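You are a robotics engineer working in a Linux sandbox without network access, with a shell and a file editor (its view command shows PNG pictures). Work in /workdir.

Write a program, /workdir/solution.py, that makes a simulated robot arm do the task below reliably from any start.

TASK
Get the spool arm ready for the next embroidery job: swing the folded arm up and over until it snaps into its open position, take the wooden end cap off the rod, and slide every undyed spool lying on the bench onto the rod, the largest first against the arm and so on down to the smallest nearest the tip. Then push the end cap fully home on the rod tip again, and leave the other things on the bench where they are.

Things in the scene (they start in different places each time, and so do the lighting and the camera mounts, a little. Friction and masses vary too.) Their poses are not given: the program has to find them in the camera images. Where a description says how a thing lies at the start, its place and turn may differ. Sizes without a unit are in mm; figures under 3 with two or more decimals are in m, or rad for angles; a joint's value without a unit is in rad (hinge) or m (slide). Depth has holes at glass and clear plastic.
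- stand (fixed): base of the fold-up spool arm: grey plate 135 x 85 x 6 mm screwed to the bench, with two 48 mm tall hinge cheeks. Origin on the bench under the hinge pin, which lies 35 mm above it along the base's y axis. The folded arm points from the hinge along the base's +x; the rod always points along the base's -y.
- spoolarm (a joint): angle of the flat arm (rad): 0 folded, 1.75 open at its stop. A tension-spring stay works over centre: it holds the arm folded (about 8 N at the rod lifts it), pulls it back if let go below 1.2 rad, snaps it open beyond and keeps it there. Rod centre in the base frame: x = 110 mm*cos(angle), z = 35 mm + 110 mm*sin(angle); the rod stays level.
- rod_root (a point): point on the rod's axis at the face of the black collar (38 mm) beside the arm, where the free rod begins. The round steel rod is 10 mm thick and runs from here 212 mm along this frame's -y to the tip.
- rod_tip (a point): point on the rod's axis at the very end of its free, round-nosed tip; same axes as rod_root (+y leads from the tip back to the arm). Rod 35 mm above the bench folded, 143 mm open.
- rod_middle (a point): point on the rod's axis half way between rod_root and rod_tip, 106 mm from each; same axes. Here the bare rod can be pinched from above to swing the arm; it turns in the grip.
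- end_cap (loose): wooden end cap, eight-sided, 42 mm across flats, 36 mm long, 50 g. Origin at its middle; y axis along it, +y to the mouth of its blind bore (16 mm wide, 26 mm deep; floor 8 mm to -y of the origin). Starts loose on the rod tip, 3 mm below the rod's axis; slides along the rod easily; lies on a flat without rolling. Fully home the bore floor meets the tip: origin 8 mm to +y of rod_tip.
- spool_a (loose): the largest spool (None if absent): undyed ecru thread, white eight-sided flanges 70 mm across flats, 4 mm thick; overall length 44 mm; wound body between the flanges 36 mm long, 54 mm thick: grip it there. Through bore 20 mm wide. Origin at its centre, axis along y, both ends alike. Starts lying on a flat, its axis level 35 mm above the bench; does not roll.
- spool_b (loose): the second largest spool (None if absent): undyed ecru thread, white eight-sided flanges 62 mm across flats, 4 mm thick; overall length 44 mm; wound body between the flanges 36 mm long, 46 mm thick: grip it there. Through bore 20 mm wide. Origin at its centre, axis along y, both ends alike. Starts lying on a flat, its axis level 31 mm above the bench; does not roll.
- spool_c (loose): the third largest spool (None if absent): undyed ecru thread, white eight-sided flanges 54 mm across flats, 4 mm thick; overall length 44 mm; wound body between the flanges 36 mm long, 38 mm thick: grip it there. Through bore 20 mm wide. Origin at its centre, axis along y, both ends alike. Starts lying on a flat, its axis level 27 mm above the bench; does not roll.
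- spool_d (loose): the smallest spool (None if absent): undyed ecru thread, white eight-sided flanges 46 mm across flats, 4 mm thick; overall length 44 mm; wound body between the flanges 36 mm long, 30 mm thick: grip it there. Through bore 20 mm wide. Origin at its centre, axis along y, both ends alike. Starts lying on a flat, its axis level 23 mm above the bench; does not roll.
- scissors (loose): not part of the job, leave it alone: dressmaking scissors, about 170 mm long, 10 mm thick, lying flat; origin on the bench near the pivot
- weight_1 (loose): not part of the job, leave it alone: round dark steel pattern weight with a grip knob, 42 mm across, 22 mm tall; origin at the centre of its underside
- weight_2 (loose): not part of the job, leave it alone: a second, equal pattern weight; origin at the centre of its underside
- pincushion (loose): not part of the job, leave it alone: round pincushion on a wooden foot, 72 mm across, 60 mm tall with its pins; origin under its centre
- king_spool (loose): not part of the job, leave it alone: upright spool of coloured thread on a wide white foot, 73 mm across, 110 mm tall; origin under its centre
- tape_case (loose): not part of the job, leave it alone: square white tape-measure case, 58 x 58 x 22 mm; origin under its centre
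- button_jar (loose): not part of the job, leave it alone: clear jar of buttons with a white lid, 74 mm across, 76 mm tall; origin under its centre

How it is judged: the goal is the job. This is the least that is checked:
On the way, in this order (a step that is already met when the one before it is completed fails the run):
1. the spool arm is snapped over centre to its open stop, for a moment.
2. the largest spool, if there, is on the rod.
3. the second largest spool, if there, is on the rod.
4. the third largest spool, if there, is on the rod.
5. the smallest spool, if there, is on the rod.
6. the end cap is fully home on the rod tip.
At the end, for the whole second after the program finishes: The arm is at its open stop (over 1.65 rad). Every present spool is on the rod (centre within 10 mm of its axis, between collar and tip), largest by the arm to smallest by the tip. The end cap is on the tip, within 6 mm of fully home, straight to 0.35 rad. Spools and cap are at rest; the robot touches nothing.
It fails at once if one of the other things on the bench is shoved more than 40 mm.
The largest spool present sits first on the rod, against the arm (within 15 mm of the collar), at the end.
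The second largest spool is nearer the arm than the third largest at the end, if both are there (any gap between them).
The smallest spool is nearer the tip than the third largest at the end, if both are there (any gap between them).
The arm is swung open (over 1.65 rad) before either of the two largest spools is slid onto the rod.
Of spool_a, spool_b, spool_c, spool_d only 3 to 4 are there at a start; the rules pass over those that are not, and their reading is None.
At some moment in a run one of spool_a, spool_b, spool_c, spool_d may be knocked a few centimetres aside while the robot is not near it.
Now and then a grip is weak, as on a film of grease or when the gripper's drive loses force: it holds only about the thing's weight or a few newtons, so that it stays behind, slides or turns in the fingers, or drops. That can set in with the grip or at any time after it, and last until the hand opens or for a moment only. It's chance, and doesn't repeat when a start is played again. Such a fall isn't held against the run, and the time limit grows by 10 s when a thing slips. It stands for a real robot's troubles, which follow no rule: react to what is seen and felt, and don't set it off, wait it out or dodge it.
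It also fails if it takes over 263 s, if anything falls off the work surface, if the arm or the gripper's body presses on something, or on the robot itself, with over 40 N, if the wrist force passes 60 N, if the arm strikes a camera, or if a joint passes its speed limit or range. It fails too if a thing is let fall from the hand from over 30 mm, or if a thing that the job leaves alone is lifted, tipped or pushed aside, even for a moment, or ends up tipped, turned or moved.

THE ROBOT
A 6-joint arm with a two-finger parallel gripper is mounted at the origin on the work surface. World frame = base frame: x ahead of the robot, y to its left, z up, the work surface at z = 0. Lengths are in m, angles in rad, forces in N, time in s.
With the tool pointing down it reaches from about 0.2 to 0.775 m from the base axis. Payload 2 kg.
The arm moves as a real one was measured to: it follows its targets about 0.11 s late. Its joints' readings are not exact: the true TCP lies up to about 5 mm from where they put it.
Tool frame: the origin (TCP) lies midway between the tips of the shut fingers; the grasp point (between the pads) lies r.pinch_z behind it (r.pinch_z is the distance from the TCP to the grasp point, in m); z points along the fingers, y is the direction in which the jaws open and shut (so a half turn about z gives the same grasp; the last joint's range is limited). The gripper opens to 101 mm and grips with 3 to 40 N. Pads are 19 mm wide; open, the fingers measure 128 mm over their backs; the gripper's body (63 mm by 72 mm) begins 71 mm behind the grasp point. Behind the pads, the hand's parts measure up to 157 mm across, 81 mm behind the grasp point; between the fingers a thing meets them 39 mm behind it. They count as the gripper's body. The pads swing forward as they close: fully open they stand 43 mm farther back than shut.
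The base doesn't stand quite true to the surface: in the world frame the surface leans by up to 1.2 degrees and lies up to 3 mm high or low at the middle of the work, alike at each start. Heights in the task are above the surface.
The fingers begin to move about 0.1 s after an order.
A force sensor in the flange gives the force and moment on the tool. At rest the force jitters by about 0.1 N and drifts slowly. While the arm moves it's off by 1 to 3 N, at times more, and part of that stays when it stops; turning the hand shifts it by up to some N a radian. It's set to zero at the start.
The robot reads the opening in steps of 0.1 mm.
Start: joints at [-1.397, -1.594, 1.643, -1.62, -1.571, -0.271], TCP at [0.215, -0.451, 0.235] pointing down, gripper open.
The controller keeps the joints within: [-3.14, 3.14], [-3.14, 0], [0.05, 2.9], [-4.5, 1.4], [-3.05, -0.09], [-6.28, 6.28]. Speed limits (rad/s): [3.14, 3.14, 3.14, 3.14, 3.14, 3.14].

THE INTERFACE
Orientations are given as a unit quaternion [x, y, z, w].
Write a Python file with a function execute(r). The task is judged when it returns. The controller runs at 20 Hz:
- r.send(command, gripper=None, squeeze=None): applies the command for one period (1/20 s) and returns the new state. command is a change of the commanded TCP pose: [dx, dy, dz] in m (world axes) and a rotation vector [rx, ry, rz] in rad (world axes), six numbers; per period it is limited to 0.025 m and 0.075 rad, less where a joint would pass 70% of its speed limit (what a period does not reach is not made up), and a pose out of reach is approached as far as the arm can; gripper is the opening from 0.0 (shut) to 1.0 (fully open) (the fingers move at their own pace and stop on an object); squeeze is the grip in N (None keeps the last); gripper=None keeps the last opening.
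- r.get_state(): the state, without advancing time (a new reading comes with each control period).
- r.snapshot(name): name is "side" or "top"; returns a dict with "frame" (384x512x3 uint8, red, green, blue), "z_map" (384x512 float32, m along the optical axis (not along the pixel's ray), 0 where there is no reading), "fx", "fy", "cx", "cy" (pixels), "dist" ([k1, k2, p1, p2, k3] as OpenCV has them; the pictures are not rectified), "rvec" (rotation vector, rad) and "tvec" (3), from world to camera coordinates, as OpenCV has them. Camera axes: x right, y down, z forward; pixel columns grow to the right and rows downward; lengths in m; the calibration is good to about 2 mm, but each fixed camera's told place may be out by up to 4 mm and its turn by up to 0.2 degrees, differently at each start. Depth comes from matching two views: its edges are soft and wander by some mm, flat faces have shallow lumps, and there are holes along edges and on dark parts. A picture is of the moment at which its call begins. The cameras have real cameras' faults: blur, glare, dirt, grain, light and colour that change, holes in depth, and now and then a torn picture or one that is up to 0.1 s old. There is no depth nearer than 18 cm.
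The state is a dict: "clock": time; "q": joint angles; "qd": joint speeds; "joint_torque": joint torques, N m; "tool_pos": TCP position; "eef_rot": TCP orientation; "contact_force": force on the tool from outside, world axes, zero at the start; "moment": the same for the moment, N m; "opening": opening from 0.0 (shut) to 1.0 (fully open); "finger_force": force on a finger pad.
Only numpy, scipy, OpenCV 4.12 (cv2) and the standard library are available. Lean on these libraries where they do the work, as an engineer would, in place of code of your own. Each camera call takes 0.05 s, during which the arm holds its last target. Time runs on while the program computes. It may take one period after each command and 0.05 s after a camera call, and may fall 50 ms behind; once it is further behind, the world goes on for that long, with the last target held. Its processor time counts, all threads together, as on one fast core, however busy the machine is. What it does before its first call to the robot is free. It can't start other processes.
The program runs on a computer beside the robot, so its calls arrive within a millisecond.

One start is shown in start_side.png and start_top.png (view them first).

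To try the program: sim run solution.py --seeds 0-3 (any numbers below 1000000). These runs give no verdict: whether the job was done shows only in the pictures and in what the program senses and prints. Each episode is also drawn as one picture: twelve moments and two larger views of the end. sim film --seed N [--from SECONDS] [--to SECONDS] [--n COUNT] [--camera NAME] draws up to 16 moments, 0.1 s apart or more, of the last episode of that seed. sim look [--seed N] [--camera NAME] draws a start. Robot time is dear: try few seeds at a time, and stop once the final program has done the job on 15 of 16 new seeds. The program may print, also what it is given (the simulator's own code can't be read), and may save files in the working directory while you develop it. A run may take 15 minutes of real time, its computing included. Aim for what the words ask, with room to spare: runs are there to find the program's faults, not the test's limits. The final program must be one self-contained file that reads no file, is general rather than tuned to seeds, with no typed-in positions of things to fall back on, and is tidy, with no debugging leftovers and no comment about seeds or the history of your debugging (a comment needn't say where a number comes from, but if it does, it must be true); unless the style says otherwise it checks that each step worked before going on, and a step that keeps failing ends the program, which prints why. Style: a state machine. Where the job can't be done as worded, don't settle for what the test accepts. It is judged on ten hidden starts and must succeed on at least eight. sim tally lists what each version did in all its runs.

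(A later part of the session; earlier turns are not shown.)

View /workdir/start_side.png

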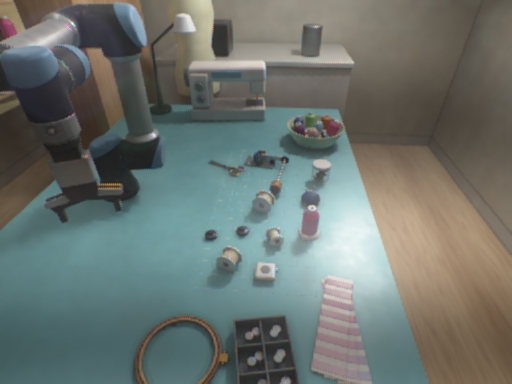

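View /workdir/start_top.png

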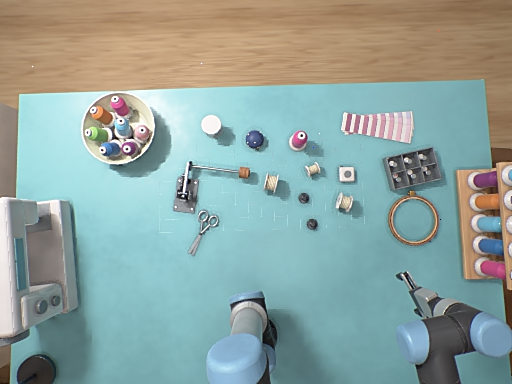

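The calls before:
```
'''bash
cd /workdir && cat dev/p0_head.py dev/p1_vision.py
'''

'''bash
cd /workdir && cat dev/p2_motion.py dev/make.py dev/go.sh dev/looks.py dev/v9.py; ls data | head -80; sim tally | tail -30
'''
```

```text
"""Open the spool arm, take off its end cap, thread the spools by size and refit the cap.

The top camera finds things to a few millimetres; the bench and the rod are then located
by touch, which also ties the camera to the robot. All planning is done in the bench frame
(z = 0 on the bench, z along its normal). The job is a state machine: see class Job.
"""
from collections import Counter
from dataclasses import dataclass, replace

import cv2
import numpy as np
from scipy import ndimage, optimize
from scipy.spatial import cKDTree
from scipy.spatial.transform import Rotation

MM = 1e-3
UP = np.array([0.0, 0.0, 1.0])

# The spool arm.
HINGE_HEIGHT = 35 * MM
ARM_LENGTH = 110 * MM
OPEN_ANGLE = 1.75
ROD_LENGTH = 212 * MM
ROD_RADIUS = 5 * MM
CAP_HOME = ROD_LENGTH - 8 * MM      # from the collar to the middle of the cap when it is home
CAP_SAG = 3 * MM                    # the loose cap hangs this far below the rod's axis
SPOOL_SAG = 5 * MM
SPOOL_LENGTH = 44 * MM
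FLANGE = 4 * MM


@dataclass(frozen=True)
class Kind:
    """Shape of a spool or of the cap."""
    name: str
    across: float       # across the flats
    body: float         # thickness where it is gripped
    length: float

    def prisms(self):
        """(sides, half width, from, to) of the prisms along the axis that make up the shape."""
        end = self.length / 2
        if self.body == self.across:
            return [(8, self.across / 2, -end, end)]
        return [(16, self.body / 2, -end + FLANGE, end - FLANGE),
                (8, self.across / 2, -end, -end + FLANGE), (8, self.across / 2, end - FLANGE, end)]


SPOOLS = [Kind("spool_" + letter, across * MM, (across - 16) * MM, SPOOL_LENGTH)
          for letter, across in zip("abcd", (70, 62, 54, 46))]
CAP = Kind("end_cap", 42 * MM, 42 * MM, 36 * MM)


def heading(yaw):
    return np.array([np.cos(yaw), np.sin(yaw), 0.0])


def unit(v):
    return v / np.linalg.norm(v)


def yaw_of(direction):
    return np.arctan2(direction[1], direction[0])


def level_distance(a, b):
    return np.linalg.norm((a - b)[..., :2], axis=-1)


def square_to(v, direction):
    """The part of v at right angles to a unit direction."""
    return v - (v @ direction) * direction


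@dataclass
class Thing:
    """A spool or the cap, lying on a flat with its axis along yaw, or standing on an end."""
    kind: Kind
    centre: np.ndarray
    yaw: float
    upright: bool = False
    misfit: float = 0.0

    @property
    def axis(self):
        return UP if self.upright else heading(self.yaw)

    @property
    def frame(self):
        """Columns: level normal of a flat, the axis, normal of the flat square to the first."""
        side = np.cross(heading(self.yaw), UP)
        return np.column_stack([side, self.axis, np.cross(side, self.axis)])

    @staticmethod
    def on_bench(kind, xy, yaw, upright=False):
        height = (kind.length if upright else kind.across) / 2
        return Thing(kind, np.array([xy[0], xy[1], height]), yaw, upright)


@dataclass
class Rod:
    """The rod: a point at the collar's face and the direction from there to the tip."""
    root: np.ndarray
    out: np.ndarray

    @property
    def side(self):
        """The way the folded arm points from its hinge."""
        return np.cross(UP, self.out)

    def at(self, distance):
        return self.root + distance * self.out

    def stand_points(self):
        """Points along the folded arm and the hinge behind it, if this rod is folded."""
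        return [self.at(-15 * MM) - back * self.side for back in np.linspace(0, ARM_LENGTH + 20 * MM, 8)]

    def swung(self, angle):
        """Where this rod, if folded, is at the given angle of the arm."""
        return Rod(self.root + ARM_LENGTH * ((np.cos(angle) - 1) * self.side + np.sin(angle) * UP), self.out)


class Failed(Exception):
    """A step did not work."""


# ---------------------------------------------------------------------------------- vision

STATION = 4 * MM        # the open rod is examined at steps of this length
WOOD_REDNESS = 1.22     # red / green: what is redder than this is the cap, not a spool


def in_reach(points):
    """Mask of the points on the part of the bench ahead of the robot where the job is done."""
    x, y = points[..., 0], points[..., 1]
    return (np.hypot(x, y) < 0.82) & (x > 0.22) & (y > -0.52) & (y < 0.33)


def plane_frame(slope_x, slope_y, height):
    """Rotation and origin of the frame that lies in the plane z = slope_x x + slope_y y + height."""
    normal = unit(np.array([-slope_x, -slope_y, 1.0]))
    return Rotation.from_rotvec(np.cross(UP, normal)), np.array([0.0, 0.0, height])


class Camera:
    """A fixed camera whose pixel rays are expressed in the bench frame."""

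    def __init__(self, robot, name):
        self.robot, self.name = robot, name
        shot = robot.snapshot(name)
        rows, cols = shot["z_map"].shape
        matrix = np.array([[shot["fx"], 0, shot["cx"]], [0, shot["fy"], shot["cy"]], [0, 0, 1]])
        pixels = np.stack(np.meshgrid(np.arange(cols), np.arange(rows)), -1).astype(np.float32)
        plane = cv2.undistortPoints(pixels.reshape(-1, 1, 2), matrix, np.asarray(shot["dist"]))
        to_camera = Rotation.from_rotvec(np.ravel(shot["rvec"])).as_matrix()
        self.rays = np.dstack([plane.reshape(rows, cols, 2), np.ones((rows, cols))]) @ to_camera
        self.origin = -to_camera.T @ np.ravel(shot["tvec"])
        self.plane = self._fit_bench()
        lean, offset = plane_frame(*self.plane)
        self.rays = self.rays @ lean.as_matrix()
        self.origin = lean.inv().apply(self.origin - offset)

    def _fit_bench(self):
        points = self.capture(3)[1]
        points = points[in_reach(points) & (np.abs(points[..., 2]) < 0.025)][::3]
        design = np.column_stack([points[:, :2], np.ones(len(points))])
        keep = np.ones(len(points), bool)
        for _ in range(5):
            plane = np.linalg.lstsq(design[keep], points[keep, 2], rcond=None)[0]
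            error = points[:, 2] - design @ plane
            keep = np.abs(error) < 2.5 * error[keep].std()
        return plane

    def capture(self, frames):
        """Mean colour and mean 3-D point (NaN without depth) of each pixel."""
        shots = [self.robot.snapshot(self.name) for _ in range(frames)]
        colour = sum(shot["frame"].astype(np.float32) for shot in shots) / frames
        count = sum((shot["z_map"] > 0).astype(np.float32) for shot in shots)
        depth = sum(shot["z_map"] for shot in shots) / np.where(count > 0, count, np.nan)
        return colour, self.origin + self.rays * depth[..., None]

    def shift(self, offset):
        """Correct the camera's place by what was found by touch."""
        self.origin = self.origin + offset

    def at_height(self, rays, height):
        """Where the rays are at the given heights."""
        return self.origin + rays * ((height - self.origin[2]) / rays[..., 2])[..., None]

    def pixel(self, point):
        """Row and column at which a point is seen."""
        coarse = self.rays[::4, ::4]
        cosine = coarse @ unit(point - self.origin) / np.linalg.norm(coarse, axis=2)
        return 4 * np.array(np.unravel_index(np.argmax(cosine), cosine.shape))


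def cast(thing, origin, rays):
    """Height at which each ray meets the thing (0 if it misses), and masks of body and flanges."""
    frame = thing.frame
    start, rays = (origin - thing.centre) @ frame, rays @ frame.astype(np.float32)
    hits = []
    for sides, half, low, high in thing.kind.prisms():
        turn = np.arange(sides // 2) * 2 * np.pi / sides
        normals = np.vstack([np.column_stack([np.cos(turn), 0 * turn, np.sin(turn)]), [0, 1, 0]])
        middle = np.append(0 * turn, (low + high) / 2) - normals @ start
        halves = np.append(0 * turn + half, (high - low) / 2)
        pace = 1 / (normals.astype(np.float32) @ rays.T + np.float32(1e-9))
        to_middle = middle.astype(np.float32)[:, None] * pace
        to_face = halves.astype(np.float32)[:, None] * np.abs(pace)
        enter, leave = (to_middle - to_face).max(0), (to_middle + to_face).min(0)
        hits.append(np.where(enter < leave, enter, np.inf))
    first = np.min(hits, 0)
    hit = np.isfinite(first)
    height = np.where(hit, origin[2] + np.where(hit, first, 0) * (rays @ frame[2]), 0)
    body = hit & (hits[0] == first)
    return np.stack([height, body, hit & ~body], -1).astype(np.float32)


def best_of(things):
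    return min(things, key=lambda thing: thing.misfit)


class Patch:
    """The pixels of a view round one point, against which rendered things are matched.

    Pixels that show a neighbouring lump, or something far higher, are left out.
    """
    HALF = 15

    def __init__(self, view, point):
        row, col = np.clip(view.camera.pixel(point), self.HALF, np.array(view.height.shape) - self.HALF)
        window = np.s_[row - self.HALF:row + self.HALF, col - self.HALF:col + self.HALF]
        self.origin = view.camera.origin
        self.rays = view.camera.rays[window].astype(np.float32)
        self.fine_rays = cv2.resize(self.rays, None, fx=2, fy=2, interpolation=cv2.INTER_LINEAR)
        self.height = view.height[window].ravel()
        self.redness = view.redness[window].ravel()
        xy = view.points[window][..., :2].reshape(-1, 2)
        distance = np.linalg.norm(xy - point[:2], axis=1)
        highest = cv2.dilate(view.height[window], np.ones((3, 3))).ravel()
        self.near = (distance < 50 * MM) & (highest < 85 * MM)
        for core in view.cores:
            if level_distance(core, point) > 25 * MM:
                self.near &= (highest < 15 * MM) | (np.linalg.norm(xy - core[:2], axis=1) > distance + 6 * MM)

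    def render(self, thing, fine):
        rays = self.fine_rays if fine else self.rays
        image = cast(thing, self.origin, rays.reshape(-1, 3)).reshape(rays.shape)
        image = cv2.GaussianBlur(image, (0, 0), 1.4 if fine else 0.7)
        return cv2.resize(image, self.rays.shape[:2], interpolation=cv2.INTER_AREA).reshape(-1, 3)[self.near]

    def residuals(self, thing, fine=True):
        """Differences in height and in hue, each in units of its usual scatter."""
        image = self.render(thing, fine)
        redness = self.redness[self.near]
        design = np.column_stack([image[:, 1:], np.ones(len(image))])
        hue_error = redness - design @ np.linalg.lstsq(design, redness, rcond=None)[0]
        return np.concatenate([(self.height[self.near] - image[:, 0]) / (8 * MM),
                               hue_error / (0.35 * redness.std() + 0.01)])

    def misfit(self, thing, fine=True):
        return float(np.mean(np.log1p(self.residuals(thing, fine) ** 2)))

    def height_error(self, thing):
        """Typical height difference within the thing's outline, whatever lies beside it."""
        image = self.render(thing, True)
        return float(np.median(np.abs(self.height[self.near] - image[:, 0])[image[:, 1:].sum(1) > 0.2]))

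    def refine(self, thing, fixed_yaw=False):
        def moved(p):
            yaw = thing.yaw if fixed_yaw else thing.yaw + 0.04 * p[2]
            return replace(thing, centre=thing.centre + np.array([p[0], p[1], 0]) * MM, yaw=yaw)

        def slopes(p):
            return np.column_stack([self.residuals(moved(p + d)) - self.residuals(moved(p - d))
                                    for d in np.eye(len(p))]) / 2

        fit = optimize.least_squares(lambda p: self.residuals(moved(p)), np.zeros(2 if fixed_yaw else 3),
                                     slopes, loss="cauchy", x_scale=3.0, max_nfev=5, ftol=3e-3)
        best = moved(fit.x)
        return replace(best, misfit=self.misfit(best))

    def match_on_bench(self, kinds, xy):
        """For each kind its best match, lying or standing near xy. Only the likeliest are refined."""
        def guesses(xy):
            found = []
            for kind in kinds:
                for upright, steps in ((False, range(6)), (False, range(6, 12)), (True, range(3))):
                    options = [Thing.on_bench(kind, xy, step * np.pi / 12, upright) for step in steps]
                    found.append(best_of(replace(t, misfit=self.misfit(t, False)) for t in options))
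            return sorted(found, key=lambda t: t.misfit)

        things = guesses(self.refine(guesses(xy)[0]).centre)
        things[:4] = [self.refine(t) for t in things[:4]]
        return [best_of(t for t in things if t.kind == kind) for kind in kinds]


@dataclass
class Lump:
    """Something compact that stands on the bench and is no bluer or much darker than the bench round it."""
    point: np.ndarray
    top: float
    redness: float      # red / green


class View:
    """One look at the bench from above. Depth finds things; colour, which dirt and glare wash out, assists."""

    def __init__(self, camera):
        self.camera = camera
        self.colour, points = camera.capture(5)
        holes = np.isnan(points[..., 2])
        self.height = np.nan_to_num(points[..., 2]).astype(np.float32)
        self.height[holes] = cv2.dilate(self.height, np.ones((3, 3)))[holes]
        self.points = camera.at_height(camera.rays, self.height)
        red, green, blue = np.moveaxis(self.colour + 5, 2, 0)
        bench_red, bench_green, bench_blue = np.moveaxis(cv2.medianBlur(self.colour.astype(np.uint8), 51) + 5.0, 2, 0)
        self.redness = red / green
        self.clutter = self._find_clutter(bench_red / bench_green)
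        self.cores, self.lumps = [], []
        for point, top, redness, warmth, brightness in self._find_cores(
                self.redness, green / blue * bench_blue / bench_green, red / bench_red):
            self.cores.append(point)
            if 29 * MM < top < 70 * MM and warmth > 0.95 and brightness > 0.7:
                self.lumps.append(Lump(point, top, redness))

    def _find_clutter(self, bench_redness):
        """Mask of what stands on the bench, or is too flat for depth but not of the bench's hue."""
        off_hue = cv2.blur(self.redness, (3, 3)) > bench_redness + np.maximum((1 - bench_redness) / 2, 0.07)
        nearby = (self.points[..., 0] > 0.15) & (np.abs(self.points[..., 1]) < 0.6) & (self.height < 0.22)
        return nearby & (self.height > -0.02) & (off_hue | (cv2.blur(self.height, (3, 3)) > 7 * MM))

    def _find_cores(self, *images):
        """For each compact raised patch, even under the open rod: its middle, height and value in the images."""
        without_rod = cv2.morphologyEx(self.height, cv2.MORPH_OPEN, np.ones((7, 7)))
        height = np.where(cv2.dilate(self.height, np.ones((3, 3))) > 0.11, without_rod, self.height)
        mask = (height > 24 * MM) & (height < 85 * MM)
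        in_sight = cv2.dilate(self.height, np.ones((5, 5))) < 0.11
        solid = ndimage.binary_fill_holes(mask & in_reach(self.points))     # a standing spool shows its bore
        radius = cv2.GaussianBlur(cv2.distanceTransform(solid.astype(np.uint8), cv2.DIST_L2, 5), (0, 0), 1.0)
        from_middle = np.hypot(*np.ogrid[-9:10, -9:10])
        while radius.max() > 1.9:
            row, col = np.unravel_index(np.argmax(radius), radius.shape)
            size = radius[row, col]
            cv2.circle(radius, (int(col), int(row)), int(size) + 6, 0.0, -1)
            window = np.s_[row - 9:row + 10, col - 9:col + 10]
            core, whole = (mask[window] & (from_middle <= reach) for reach in (size, size + 2.5))
            if core.any() and np.count_nonzero(whole & in_sight[window]) >= 12:
                point = self.camera.at_height(self.camera.rays[window][whole], height[window][whole]).mean(0)
                yield point, *(np.median(image[window][core]) for image in (height, *images))

    def lumps_off(self, keep_off):
        return [lump for lump in self.lumps if all(level_distance(lump.point, p) > 32 * MM for p in keep_off)]

    def spools(self, kinds, keep_off):
        """Those of the given spools that are on the bench, largest first, none near keep_off points."""
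        rows, taken = [], []
        for lump in self.lumps_off(keep_off) if kinds else []:
            patch = Patch(self, lump.point)
            matches = patch.match_on_bench(kinds, lump.point)
            best = best_of(matches)
            is_new = all(level_distance(best.centre, centre) > 30 * MM for centre in taken)
            if is_new and lump.redness < WOOD_REDNESS and best.misfit < 0.7 and patch.height_error(best) < 11 * MM:
                rows.append(matches)
                taken.append(best.centre)
        if not rows:
            return []
        pairs = zip(*optimize.linear_sum_assignment([[t.misfit for t in row] for row in rows]))
        return sorted((rows[i][j] for i, j in pairs), key=lambda spool: -spool.kind.across)

    def lump_at(self, point):
        return next((lump for lump in self.lumps if level_distance(lump.point, point) < 22 * MM), None)

    def reddest_lump(self, keep_off):
        return max(self.lumps_off(keep_off), key=lambda lump: lump.redness, default=None)

    def _line_from(self, point):
        """Level vector from the point to the middle of a rod that ends there at its folded height, or None."""
        offsets = self.points[np.abs(self.height - HINGE_HEIGHT) < 12 * MM][:, :2] - point[:2]
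        distance = np.linalg.norm(offsets, axis=1)
        offsets = offsets[(distance > 35 * MM) & (distance < CAP_HOME - 15 * MM)]
        best, middle = 16, None
        for yaw in np.radians(np.arange(360)):
            along, aside = offsets @ heading(yaw)[:2], offsets @ heading(yaw + np.pi / 2)[:2]
            on_line = (along > 0) & (np.abs(aside) < 7 * MM)
            covered = len(np.unique(along[on_line] // (8 * MM))) + 0.005 * on_line.sum()
            if covered > best:
                best, middle = covered, np.append(offsets[on_line].mean(0), 0)
        return middle

    def folded_rod(self):
        """The folded rod, placed by the cap on its tip: the reddest lump that has a rod leading to it."""
        for lump in sorted(self.lumps, key=lambda lump: -lump.redness):
            line = self._line_from(lump.point) if 44 * MM < lump.top < 60 * MM else None
            if line is None:
                continue
            cap = Thing(CAP, np.append(lump.point[:2], HINGE_HEIGHT - CAP_SAG), yaw_of(line))
            centre = Patch(self, lump.point).refine(cap, fixed_yaw=True).centre
            out = unit((centre - lump.point - line) * [1, 1, 0])
            rod = Rod(centre + CAP_SAG * UP - CAP_HOME * out, out)
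            arm = self.points[self.height > 25 * MM]
            if all(np.linalg.norm((arm - point)[:, :2], axis=1).min() < 15 * MM for point in rod.stand_points()[:6]):
                return rod
        raise Failed("the folded spool arm is not to be seen")

    def widths_along(self, rod):
        """Distances from the collar, and how wide what is seen at the open rod's height is at each."""
        offset = self.points[self.height > 0.115] - rod.root
        offset = offset[np.abs(offset @ rod.side) < 45 * MM]
        stations = np.arange(2 * MM, ROD_LENGTH + 30 * MM, STATION)
        slices = (offset[np.abs(offset @ rod.out - station) < 2.5 * MM] @ rod.side for station in stations)
        return stations, np.array([np.ptp(across) if len(across) else 0.0 for across in slices])

    def shows_open(self, rod):
        offset = self.points[self.height > 0.1] - rod.root
        along = offset @ rod.out
        return np.count_nonzero((np.abs(offset @ rod.side) < 25 * MM) & (along > -30 * MM) & (along < ROD_LENGTH)) > 25

    def thick_at(self, rod):
        """The distances from the collar at which the open rod carries something."""
        stations, widths = self.widths_along(rod)
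        return stations[widths > 18 * MM]

    def obstacles(self, without=None):
        """Points on top of whatever is on or over the bench, but for the given thing."""
        points = self.points[self.clutter]
        if without is not None:
            local = np.abs((points - without.centre) @ without.frame)
            size = np.array([without.kind.across, without.kind.length, without.kind.across]) / 2
            points = points[np.any(local > size + 9 * MM, axis=1)]
        points[:, 2] = np.maximum(points[:, 2], 10 * MM)
        return points
```

```text
# ---------------------------------------------------------------------------------- the hand

PERIOD = 0.05
MAX_OPENING = 101 * MM
PAD_HALF_WIDTH = 9.5 * MM
FINGER_THICKNESS = 13.5 * MM
PALM_DEPTH = 54 * MM        # a thing between the fingers meets the hand this far behind the TCP
WRIST_DEPTH = 0.33          # the wrist's centre lies this far behind the TCP


def pad_setback(opening):
    """How far behind the TCP the fingertips stand: the fingers swing on 55 mm links."""
    link, rest = 55 * MM, 0.058
    return link * (np.cos(rest) - np.sqrt(1 - (np.sin(rest) + opening / 2 / link) ** 2))


@dataclass
class Pose:
    """TCP pose: the jaws open along yaw; the hand is then tipped about them (pitch) and across them (roll)."""
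    pos: np.ndarray
    yaw: float
    pitch: float = 0.0
    roll: float = 0.0

    @property
    def rotation(self):
        jaws = heading(self.yaw)
        down = Rotation.from_matrix(np.column_stack([np.cross(UP, jaws), jaws, -UP]))
        return down * Rotation.from_euler("YX", [self.pitch, self.roll])

    @property
    def approach(self):
        return self.rotation.apply(UP)

    @property
    def numbers(self):
        return np.array([*self.pos, self.yaw, self.pitch, self.roll])

    @staticmethod
    def of(numbers):
        return Pose(numbers[:3], *numbers[3:])

    def moved(self, offset):
        return replace(self, pos=self.pos + offset)

    def at_height(self, z):
        return self.moved((z - self.pos[2]) * UP)

    def holding(self, point, offset):
        """This attitude, placed so that the point at offset in the tool frame comes to the given point."""
        return replace(self, pos=point - self.rotation.apply(offset))

    def reachable(self):
        wrist = self.pos - WRIST_DEPTH * self.approach
        return 0.26 < np.hypot(wrist[0], wrist[1]) < 0.8


def jaw_yaw(yaw):
    """Of the two equal grasps a half turn apart, the one in the middle of the wrist's range."""
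    return (yaw - np.pi / 2) % np.pi + np.pi / 2


def behind(depth):
    return np.array([0.0, 0.0, -depth])


def hand_clearance(pose, opening, points, load=None):
    """Distance to the nearest point from the hand, swept back along its axis, and from its load.

    The load is a ball: (centre in the tool frame, radius).
    """
    local = (points - pose.pos) @ pose.rotation.as_matrix()
    local = local[(local[:, 2] < 0.1) & (np.abs(local[:, :2]).max(axis=1) < 0.12)]
    if len(local) == 0:
        return np.inf
    x, y, back = np.abs(local[:, 0]), np.abs(local[:, 1]), -local[:, 2]
    tip = pad_setback(opening)
    parts = ((11 * MM, opening / 2 + 14 * MM, tip),                 # fingers
             (18 * MM, opening / 2 + 28 * MM, tip + 38 * MM),       # links
             (36 * MM, 38 * MM, 86 * MM),                           # body
             (50 * MM, 50 * MM, 0.2))                               # wrist
    gap = min(np.linalg.norm(np.maximum([x - half_x, y - half_y, front - back], 0), axis=0).min()
              for half_x, half_y, front in parts)
    if load is not None:
        gap = min(gap, np.linalg.norm(local - load[0], axis=1).min() - load[1])
    return gap


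def fingertip_height(pose, opening):
    corners = [[x * 11 * MM, y * (opening / 2 + 14 * MM), -pad_setback(opening)] for x in (-1, 1) for y in (-1, 1)]
    return (pose.pos + pose.rotation.apply(corners))[:, 2].min()


@dataclass
class Grasp:
    """A way to take a thing."""
    thing: Thing
    pose: Pose
    width: float        # the opening when it is held
    opening: float      # the opening on the way in
    cost: float         # the room, in m, that is worth giving up for a plainer grasp

    @property
    def offset(self):
        """The thing's centre in the tool frame."""
        return self.pose.rotation.inv().apply(self.thing.centre - self.pose.pos)

    @property
    def load(self):
        return self.offset, np.hypot(self.thing.kind.across, self.thing.kind.length) / 2

    @property
    def lead(self):
        """The last stretch of the way in, over which the fingers could come down on the thing."""
        drop = 2 * self.thing.centre[2] + 5 * MM - fingertip_height(self.pose, self.opening)
        return min(drop / -self.pose.approach[2], 60 * MM)

    @property
    def door(self):
        """Where the way in along the hand's axis begins; a leaning hand may be reaching under the rod."""
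        leaning = self.pose.pitch or self.pose.roll
        return self.pose.moved(-(self.lead + (90 * MM if leaning else 0.0)) * self.pose.approach)


def grip_depth(kind):
    """How far behind the TCP the axis of a spool or of the cap is held."""
    return min(pad_setback(kind.body) + 13 * MM, PALM_DEPTH - kind.across / 2)


def threading_grasps(thing):
    """Grasps across the body of a lying thing, from which it can go straight onto the rod."""
    if thing.upright:
        return
    for roll in np.radians([0, 10, -10, 20, -20, 30, -30]):
        pose = Pose(thing.centre, jaw_yaw(thing.yaw + np.pi / 2), 0.0, roll)
        pose = pose.holding(thing.centre, behind(grip_depth(thing.kind)))
        for spare, cost in ((24 * MM, 0.0), (16 * MM, 3 * MM), (11 * MM, 6 * MM)):
            yield Grasp(thing, pose, thing.kind.body, thing.kind.body + spare, cost + abs(roll) * 20 * MM)


def shifting_grasps(thing):
    """Grasps that serve to move a thing elsewhere, and to lay it down if it is standing."""
    def grasp(point, yaw, pitch, width, depth, cost):
        pose = Pose(point, jaw_yaw(yaw), pitch).holding(point, behind(pad_setback(width) + depth))
        return Grasp(thing, pose, width, width + 16 * MM, cost + abs(pitch) * 10 * MM)

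    kind = thing.kind
    to_end = kind.length / 2 - (10 * MM if kind == CAP else FLANGE / 2)
    if thing.upright:
        for yaw in thing.yaw + np.arange(4) * np.pi / 4:
            for pitch in (-np.pi / 4, np.pi / 4):
                yield grasp(thing.centre + to_end * UP, yaw, pitch, kind.across, 10 * MM, 0.0)
        return
    yield from threading_grasps(thing)
    for pitch in np.radians([0, 25, -25, 45, -45, 60, -60]):
        yield grasp(thing.centre, thing.yaw, pitch, kind.length, 2 * MM, 5 * MM)
    for pitch in np.radians([40, -40, 55, -55]):
        leans_to = -Pose(thing.centre, jaw_yaw(thing.yaw + np.pi / 2), pitch).approach
        end = thing.centre + np.sign(leans_to @ thing.axis) * to_end * thing.axis
        yield grasp(end, thing.yaw + np.pi / 2, pitch, kind.across, 8 * MM, 8 * MM)


def best_grasp(grasps, obstacles, least_room):
    """The grasp with the best trade of room against plainness, or None if none has least_room."""
    best, best_score = None, -np.inf
    for grasp in grasps:
        lowest = min(fingertip_height(grasp.pose, opening) for opening in (grasp.width, grasp.opening))
        if not grasp.pose.reachable() or lowest < 4 * MM:
            continue
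        room = hand_clearance(grasp.pose, grasp.opening, obstacles)
        score = min(room, 14 * MM) - grasp.cost
        if room < least_room or score <= best_score:
            continue
        if grasp.pose.pitch or grasp.pose.roll:
            shaft = (grasp.door.moved(rise * UP) for rise in np.arange(0, 0.12, 0.02))
            if any(hand_clearance(pose, grasp.opening, obstacles, grasp.load) < least_room for pose in shaft):
                continue
        best, best_score = grasp, score
    return best


# ---------------------------------------------------------------------------------- motion

@dataclass
class Contact:
    pos: np.ndarray
    force: np.ndarray


class Arm:
    """Moves the robot in the bench frame, watching the wrist force and what is held."""
    SPEED, CARRY_SPEED, TURN_SPEED, ACCELERATION = 0.42, 0.28, 1.1, 1.5
    JOINT_SPEED = 1.6   # rad/s; a move slows down above this, well before the controller would clip it
    BUMP = 20.0         # N

    def __init__(self, robot, plane):
        self.robot = robot
        self.state = robot.get_state()
        self.sent_pos = np.array(self.state["tool_pos"])
        self.sent_rotation = Rotation.from_quat(self.state["eef_rot"])
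        self.lean, self.origin = plane_frame(*plane)
        yaw = yaw_of(self.sent_rotation.apply([0, 1, 0])) % (2 * np.pi)
        self.target = Pose(self.pos, yaw)
        self.forces = [self.force]
        self.held_width = None
        self.is_closing = False
        self.order = {}

    def set_bench(self, points):
        """Lay the bench frame through three points of the present frame."""
        world = self.lean.apply(points) + self.origin
        self.lean, self.origin = plane_frame(*np.linalg.solve(np.column_stack([world[:, :2], np.ones(3)]), world[:, 2]))
        self.target = replace(self.target, pos=self.lean.inv().apply(self.sent_pos - self.origin))

    @property
    def pos(self):
        return self.lean.inv().apply(self.state["tool_pos"] - self.origin)

    @property
    def force(self):
        return self.lean.inv().apply(self.state["contact_force"])

    @property
    def opening(self):
        return self.state["opening"] * MAX_OPENING

    def step(self, pose):
        """One control period towards the pose."""
        move = self.lean.apply(pose.pos) + self.origin - self.sent_pos
        turn = (self.lean * pose.rotation * self.sent_rotation.inv()).as_rotvec()
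        share = 1 / max(1.0, np.linalg.norm(move) / 0.024, np.linalg.norm(turn) / 0.072)
        self.state = self.robot.send(np.concatenate([move, turn]) * share, **self.order)
        self.sent_pos = self.sent_pos + move * share
        self.sent_rotation = Rotation.from_rotvec(turn * share) * self.sent_rotation
        self.target, self.order = pose, {}
        self.forces = self.forces[-7:] + [self.force]
        if self.held_width is not None and self.opening < self.held_width - 5 * MM:
            self.held_width = None
            raise Failed("it slipped out of the fingers")

    def wait(self, seconds):
        for _ in range(round(seconds / PERIOD)):
            self.step(self.target)

    def rest_force(self):
        """The force reading now, against which a contact is told from the sensor's offset."""
        return np.mean(self.forces[-3:], axis=0)

    def move(self, *poses, speed=None):
        """Move through the poses, rounding the corners between them, and settle on the last."""
        speed = speed or (self.CARRY_SPEED if self.held_width else self.SPEED)
        start = self.target.numbers
        legs, begin, last = [], 0.0, start
        for pose in poses:
            change = pose.numbers - last
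            distance, angle = np.linalg.norm(change[:3]), np.linalg.norm(change[3:])
            if distance + angle < 1e-5:
                continue
            duration = max(1.5 * distance / speed, 1.5 * angle / self.TURN_SPEED,
                           np.sqrt(6 * distance / self.ACCELERATION), 0.15)
            if legs:
                begin -= 0.25 * min(duration, legs[-1][1])
            legs.append((begin, duration, change))
            begin, last = begin + duration, pose.numbers
        time, pace = 0.0, 1.0
        while time < begin:
            fastest = np.abs(self.state["qd"]).max()
            pace = np.clip(pace * (self.JOINT_SPEED / max(fastest, 0.1)) ** 0.4, 0.3, min(1.0, pace + 0.05))
            time += pace * PERIOD
            shares = [np.clip((time - first) / duration, 0, 1) for first, duration, _ in legs]
            self.step(Pose.of(start + sum(s * s * (3 - 2 * s) * leg[2] for s, leg in zip(shares, legs))))
            push = self.force - self.forces[0]
            if np.linalg.norm(push) > self.BUMP and np.linalg.norm(self.force) > self.BUMP:
                self._back_off(unit(push), 5 * MM)
                raise Failed("the hand bumped into something")
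        self._settle()

    def _settle(self):
        """Wait for the arm; if the controller dropped part of a command, make it up."""
        for _ in range(3):
            for _ in range(10):
                self.step(self.target)
                if np.linalg.norm(self.pos - self.target.pos) < 0.3 * MM:
                    return
            self.sent_pos = np.array(self.state["tool_pos"])
            self.sent_rotation = Rotation.from_quat(self.state["eef_rot"])
        raise Failed("the arm cannot reach its target")

    def _back_off(self, direction, distance):
        self.step(replace(self.target, pos=self.pos + distance * direction))
        self.wait(0.2)

    def probe(self, direction, distance, speed, limit=5.0, back_off=2 * MM):
        """Creep along direction. On a contact back off and return it; without one return None."""
        start, rest = self.target, self.rest_force()
        for travel in np.arange(1, distance / (speed * PERIOD) + 3) * speed * PERIOD:
            self.step(start.moved(min(travel, distance) * direction))
            push = self.force - rest
            if np.linalg.norm(push) > limit:
                contact = Contact(self.pos, push)
                self._back_off(-direction, back_off)
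                return contact
            rest = rest + 0.05 * push
        return None

    def touch(self, what, direction, distance, speed=7 * MM):
        """TCP position at which something that must be there is met."""
        contact = self.probe(direction, distance, speed)
        if contact is None:
            raise Failed(f"{what} was not felt where it should be")
        return contact.pos

    def set_fingers(self, opening, squeeze=None, wait=False):
        self.held_width, self.is_closing = None, opening == 0
        self.order = {"gripper": float(np.clip(opening / MAX_OPENING, 0, 1)), "squeeze": squeeze}
        if wait:
            self.wait(0.2)
            for _ in range(30):
                before = self.opening
                self.wait(0.1)
                if abs(self.opening - before) < 0.25 * MM:
                    break

    def hold(self, width):
        """Check that the fingers have closed on a thing of this width, and watch it from now on.

        An eight-sided thing may be caught by its corners, which are 8% farther apart than its flats.
        """
        if not width - 3 * MM < self.opening < 1.085 * width + 1.5 * MM:
            raise Failed(f"the fingers closed to {self.opening / MM:.1f} mm instead of {width / MM:.0f} mm")
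        self.held_width = self.opening


import re
s=''.join(open(f'/workdir/dev/{n}.py').read() for n in ('p0_head','p1_vision','p2_motion','p3_job'))
s=''.join(l for l in s.splitlines(True) if 'DBG' not in l and 'self.dbg' not in l and l.strip()!='g = self.grasp')
s=s.replace("contact = arm.probe(-UP, 31","arm.probe(-UP, 31").replace("contact = arm.probe(-out, min(to_go()","arm.probe(-out, min(to_go()")
open('/workdir/solution.py','w').write(s)
#!/bin/bash
# usage: go.sh seeds [extra.py]
cd /workdir; cat dev/p0_head.py dev/p1_vision.py dev/p2_motion.py dev/p3_job.py dev/p4_log.py $2 > dev/build.py
sim run dev/build.py --seeds $1 > dev/out.txt; cat dev/out.txt
awk '/^seed/{s=$2; sub(":","",s)} /KEY/{print "rm -f data/r"s".pkl*; for f in data/run_"$2".pkl*; do mv $f data/r"s".pkl${f#*.pkl}; done"}' dev/out.txt | sh
import sys; sys.argv+=['']; exec(open('dev/t_vis.py').read().split("if __name__")[0])
def views(seed):
    log,shots=pickle.load(open(f'data/r{seed}.pkl','rb'))
    import glob
    for f in sorted(glob.glob(f'data/r{seed}.pkl.*')): shots+=pickle.load(open(f,'rb'))
    class F:
        i=-1
        def snapshot(s,n): s.i+=1; return shots[s.i][1]
    f=F(); cam=Camera(f,'top'); out=[]
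    while f.i+5<len(shots): out.append((shots[f.i+1][0],View(cam)))
    return out
if __name__=='__main__':
  T=[]
  for seed,ks in ((7,(1,2)),(0,(1,2))):
    V=views(seed); rod=V[0][1].folded_rod()
    for k in ks:
        t,v=V[k]; sp=v.spools(SPOOLS[(k-1 if seed==7 else 0):],rod.stand_points()+[v.cap_point()]); T.append(draw(v,sp)); print([(t.kind.name,t.upright,round(t.misfit,2)) for t in sp])
  cv2.imwrite('pics/a.png',np.vstack([np.hstack(T[:2]),np.hstack(T[2:])]))
exec(open('dev/looks.py').read().split("if __name__=='__main__':\n  T=[]\n  for seed")[0])
for seed in (112,113,3,18,39,45,12,13,2,9):
    V=views(seed); o=V[0][1].folded_rod().swung(OPEN_ANGLE)
    for k,(t,v) in enumerate(V):
        if v.shows_open(o) and (k<4 or k>=len(V)-2):
            st,w=v.widths_along(o); print('%3d %2d'%(seed,k),''.join('%x'%min(15,int(x/.003)) if x>0 else '.' for x in w),len(v.thick_at(o))*4)
exp1.pkl
r0.pkl
r112.pkl
r112.pkl.000
r112.pkl.030
r113.pkl
r113.pkl.000
r113.pkl.030
r12.pkl
r12.pkl.000
r12.pkl.030
r13.pkl
r13.pkl.000
r13.pkl.030
r18.pkl
r18.pkl.000
r18.pkl.030
r2.pkl
r2.pkl.000
r2.pkl.030
r3.pkl
r3.pkl.000
r3.pkl.030
r39.pkl
r39.pkl.000
r39.pkl.030
r45.pkl
r45.pkl.000
r45.pkl.030
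r5.pkl
r5.pkl.000
r5.pkl.030
r5.pkl.060
r6.pkl
r7.pkl
r8.pkl
r9.pkl
r9.pkl.000
r9.pkl.030
r9.pkl.060
s0.pkl
s1.pkl
s10.pkl
s11.pkl
s12.pkl
s13.pkl
s14.pkl
s15.pkl
s16.pkl
s17.pkl
s18.pkl
s19.pkl
s2.pkl
s20.pkl
s21.pkl
s22.pkl
s23.pkl
s24.pkl
s25.pkl
s26.pkl
s27.pkl
s28.pkl
s29.pkl
s3.pkl
s30.pkl
s31.pkl
s32.pkl
s33.pkl
s34.pkl
s35.pkl
s36.pkl
s37.pkl
s38.pkl
s39.pkl
s4.pkl
s40.pkl
s41.pkl
s42.pkl
s43.pkl
s44.pkl
version 1, dev/grab.py: 4 runs, on seeds 0-3; peak wrist force 0 N, highest fall 0 mm, largest shift of a thing to be left alone 0 mm
version 2, dev/grab.py: 44 runs, on seeds 4-47; peak wrist force 0 N, highest fall 0 mm, largest shift of a thing to be left alone 0 mm
version 3, dev/exp1.py: 1 runs, on seeds 0; peak wrist force 54 N, highest fall 0 mm, largest shift of a thing to be left alone 0 mm
version 4, dev/build.py: 5 runs, on seeds 0,5-8; peak wrist force 23 N, highest fall 0 mm, largest shift of a thing to be left alone 0 mm
version 5, dev/build.py: 3 runs, on seeds 2,5,9; peak wrist force 20 N, highest fall 82 mm, largest shift of a thing to be left alone 96 mm
version 6, dev/build.py: 4 runs, on seeds 3,18,39,45; peak wrist force 41 N, highest fall 1 mm, largest shift of a thing to be left alone 1 mm
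version 7, solution.py: 16 runs, on seeds 100-115; peak wrist force 23 N, highest fall 0 mm, largest shift of a thing to be left alone 8 mm
version 8, dev/build.py: 2 runs, on seeds 12-13; peak wrist force 22 N, highest fall 35 mm, largest shift of a thing to be left alone 0 mm
version 9, dev/build.py: 2 runs, on seeds 112-113; peak wrist force 16 N, highest fall 0 mm, largest shift of a thing to be left alone 0 mm
version 10, dev/build.py: 2 runs, on seeds 112-113; peak wrist force 16 N, highest fall 0 mm, largest shift of a thing to be left alone 0 mm
version 11, solution.py as it stands: 16 runs, on seeds 200-215; peak wrist force 20 N, highest fall 4 mm, largest shift of a thing to be left alone 6 mm
```

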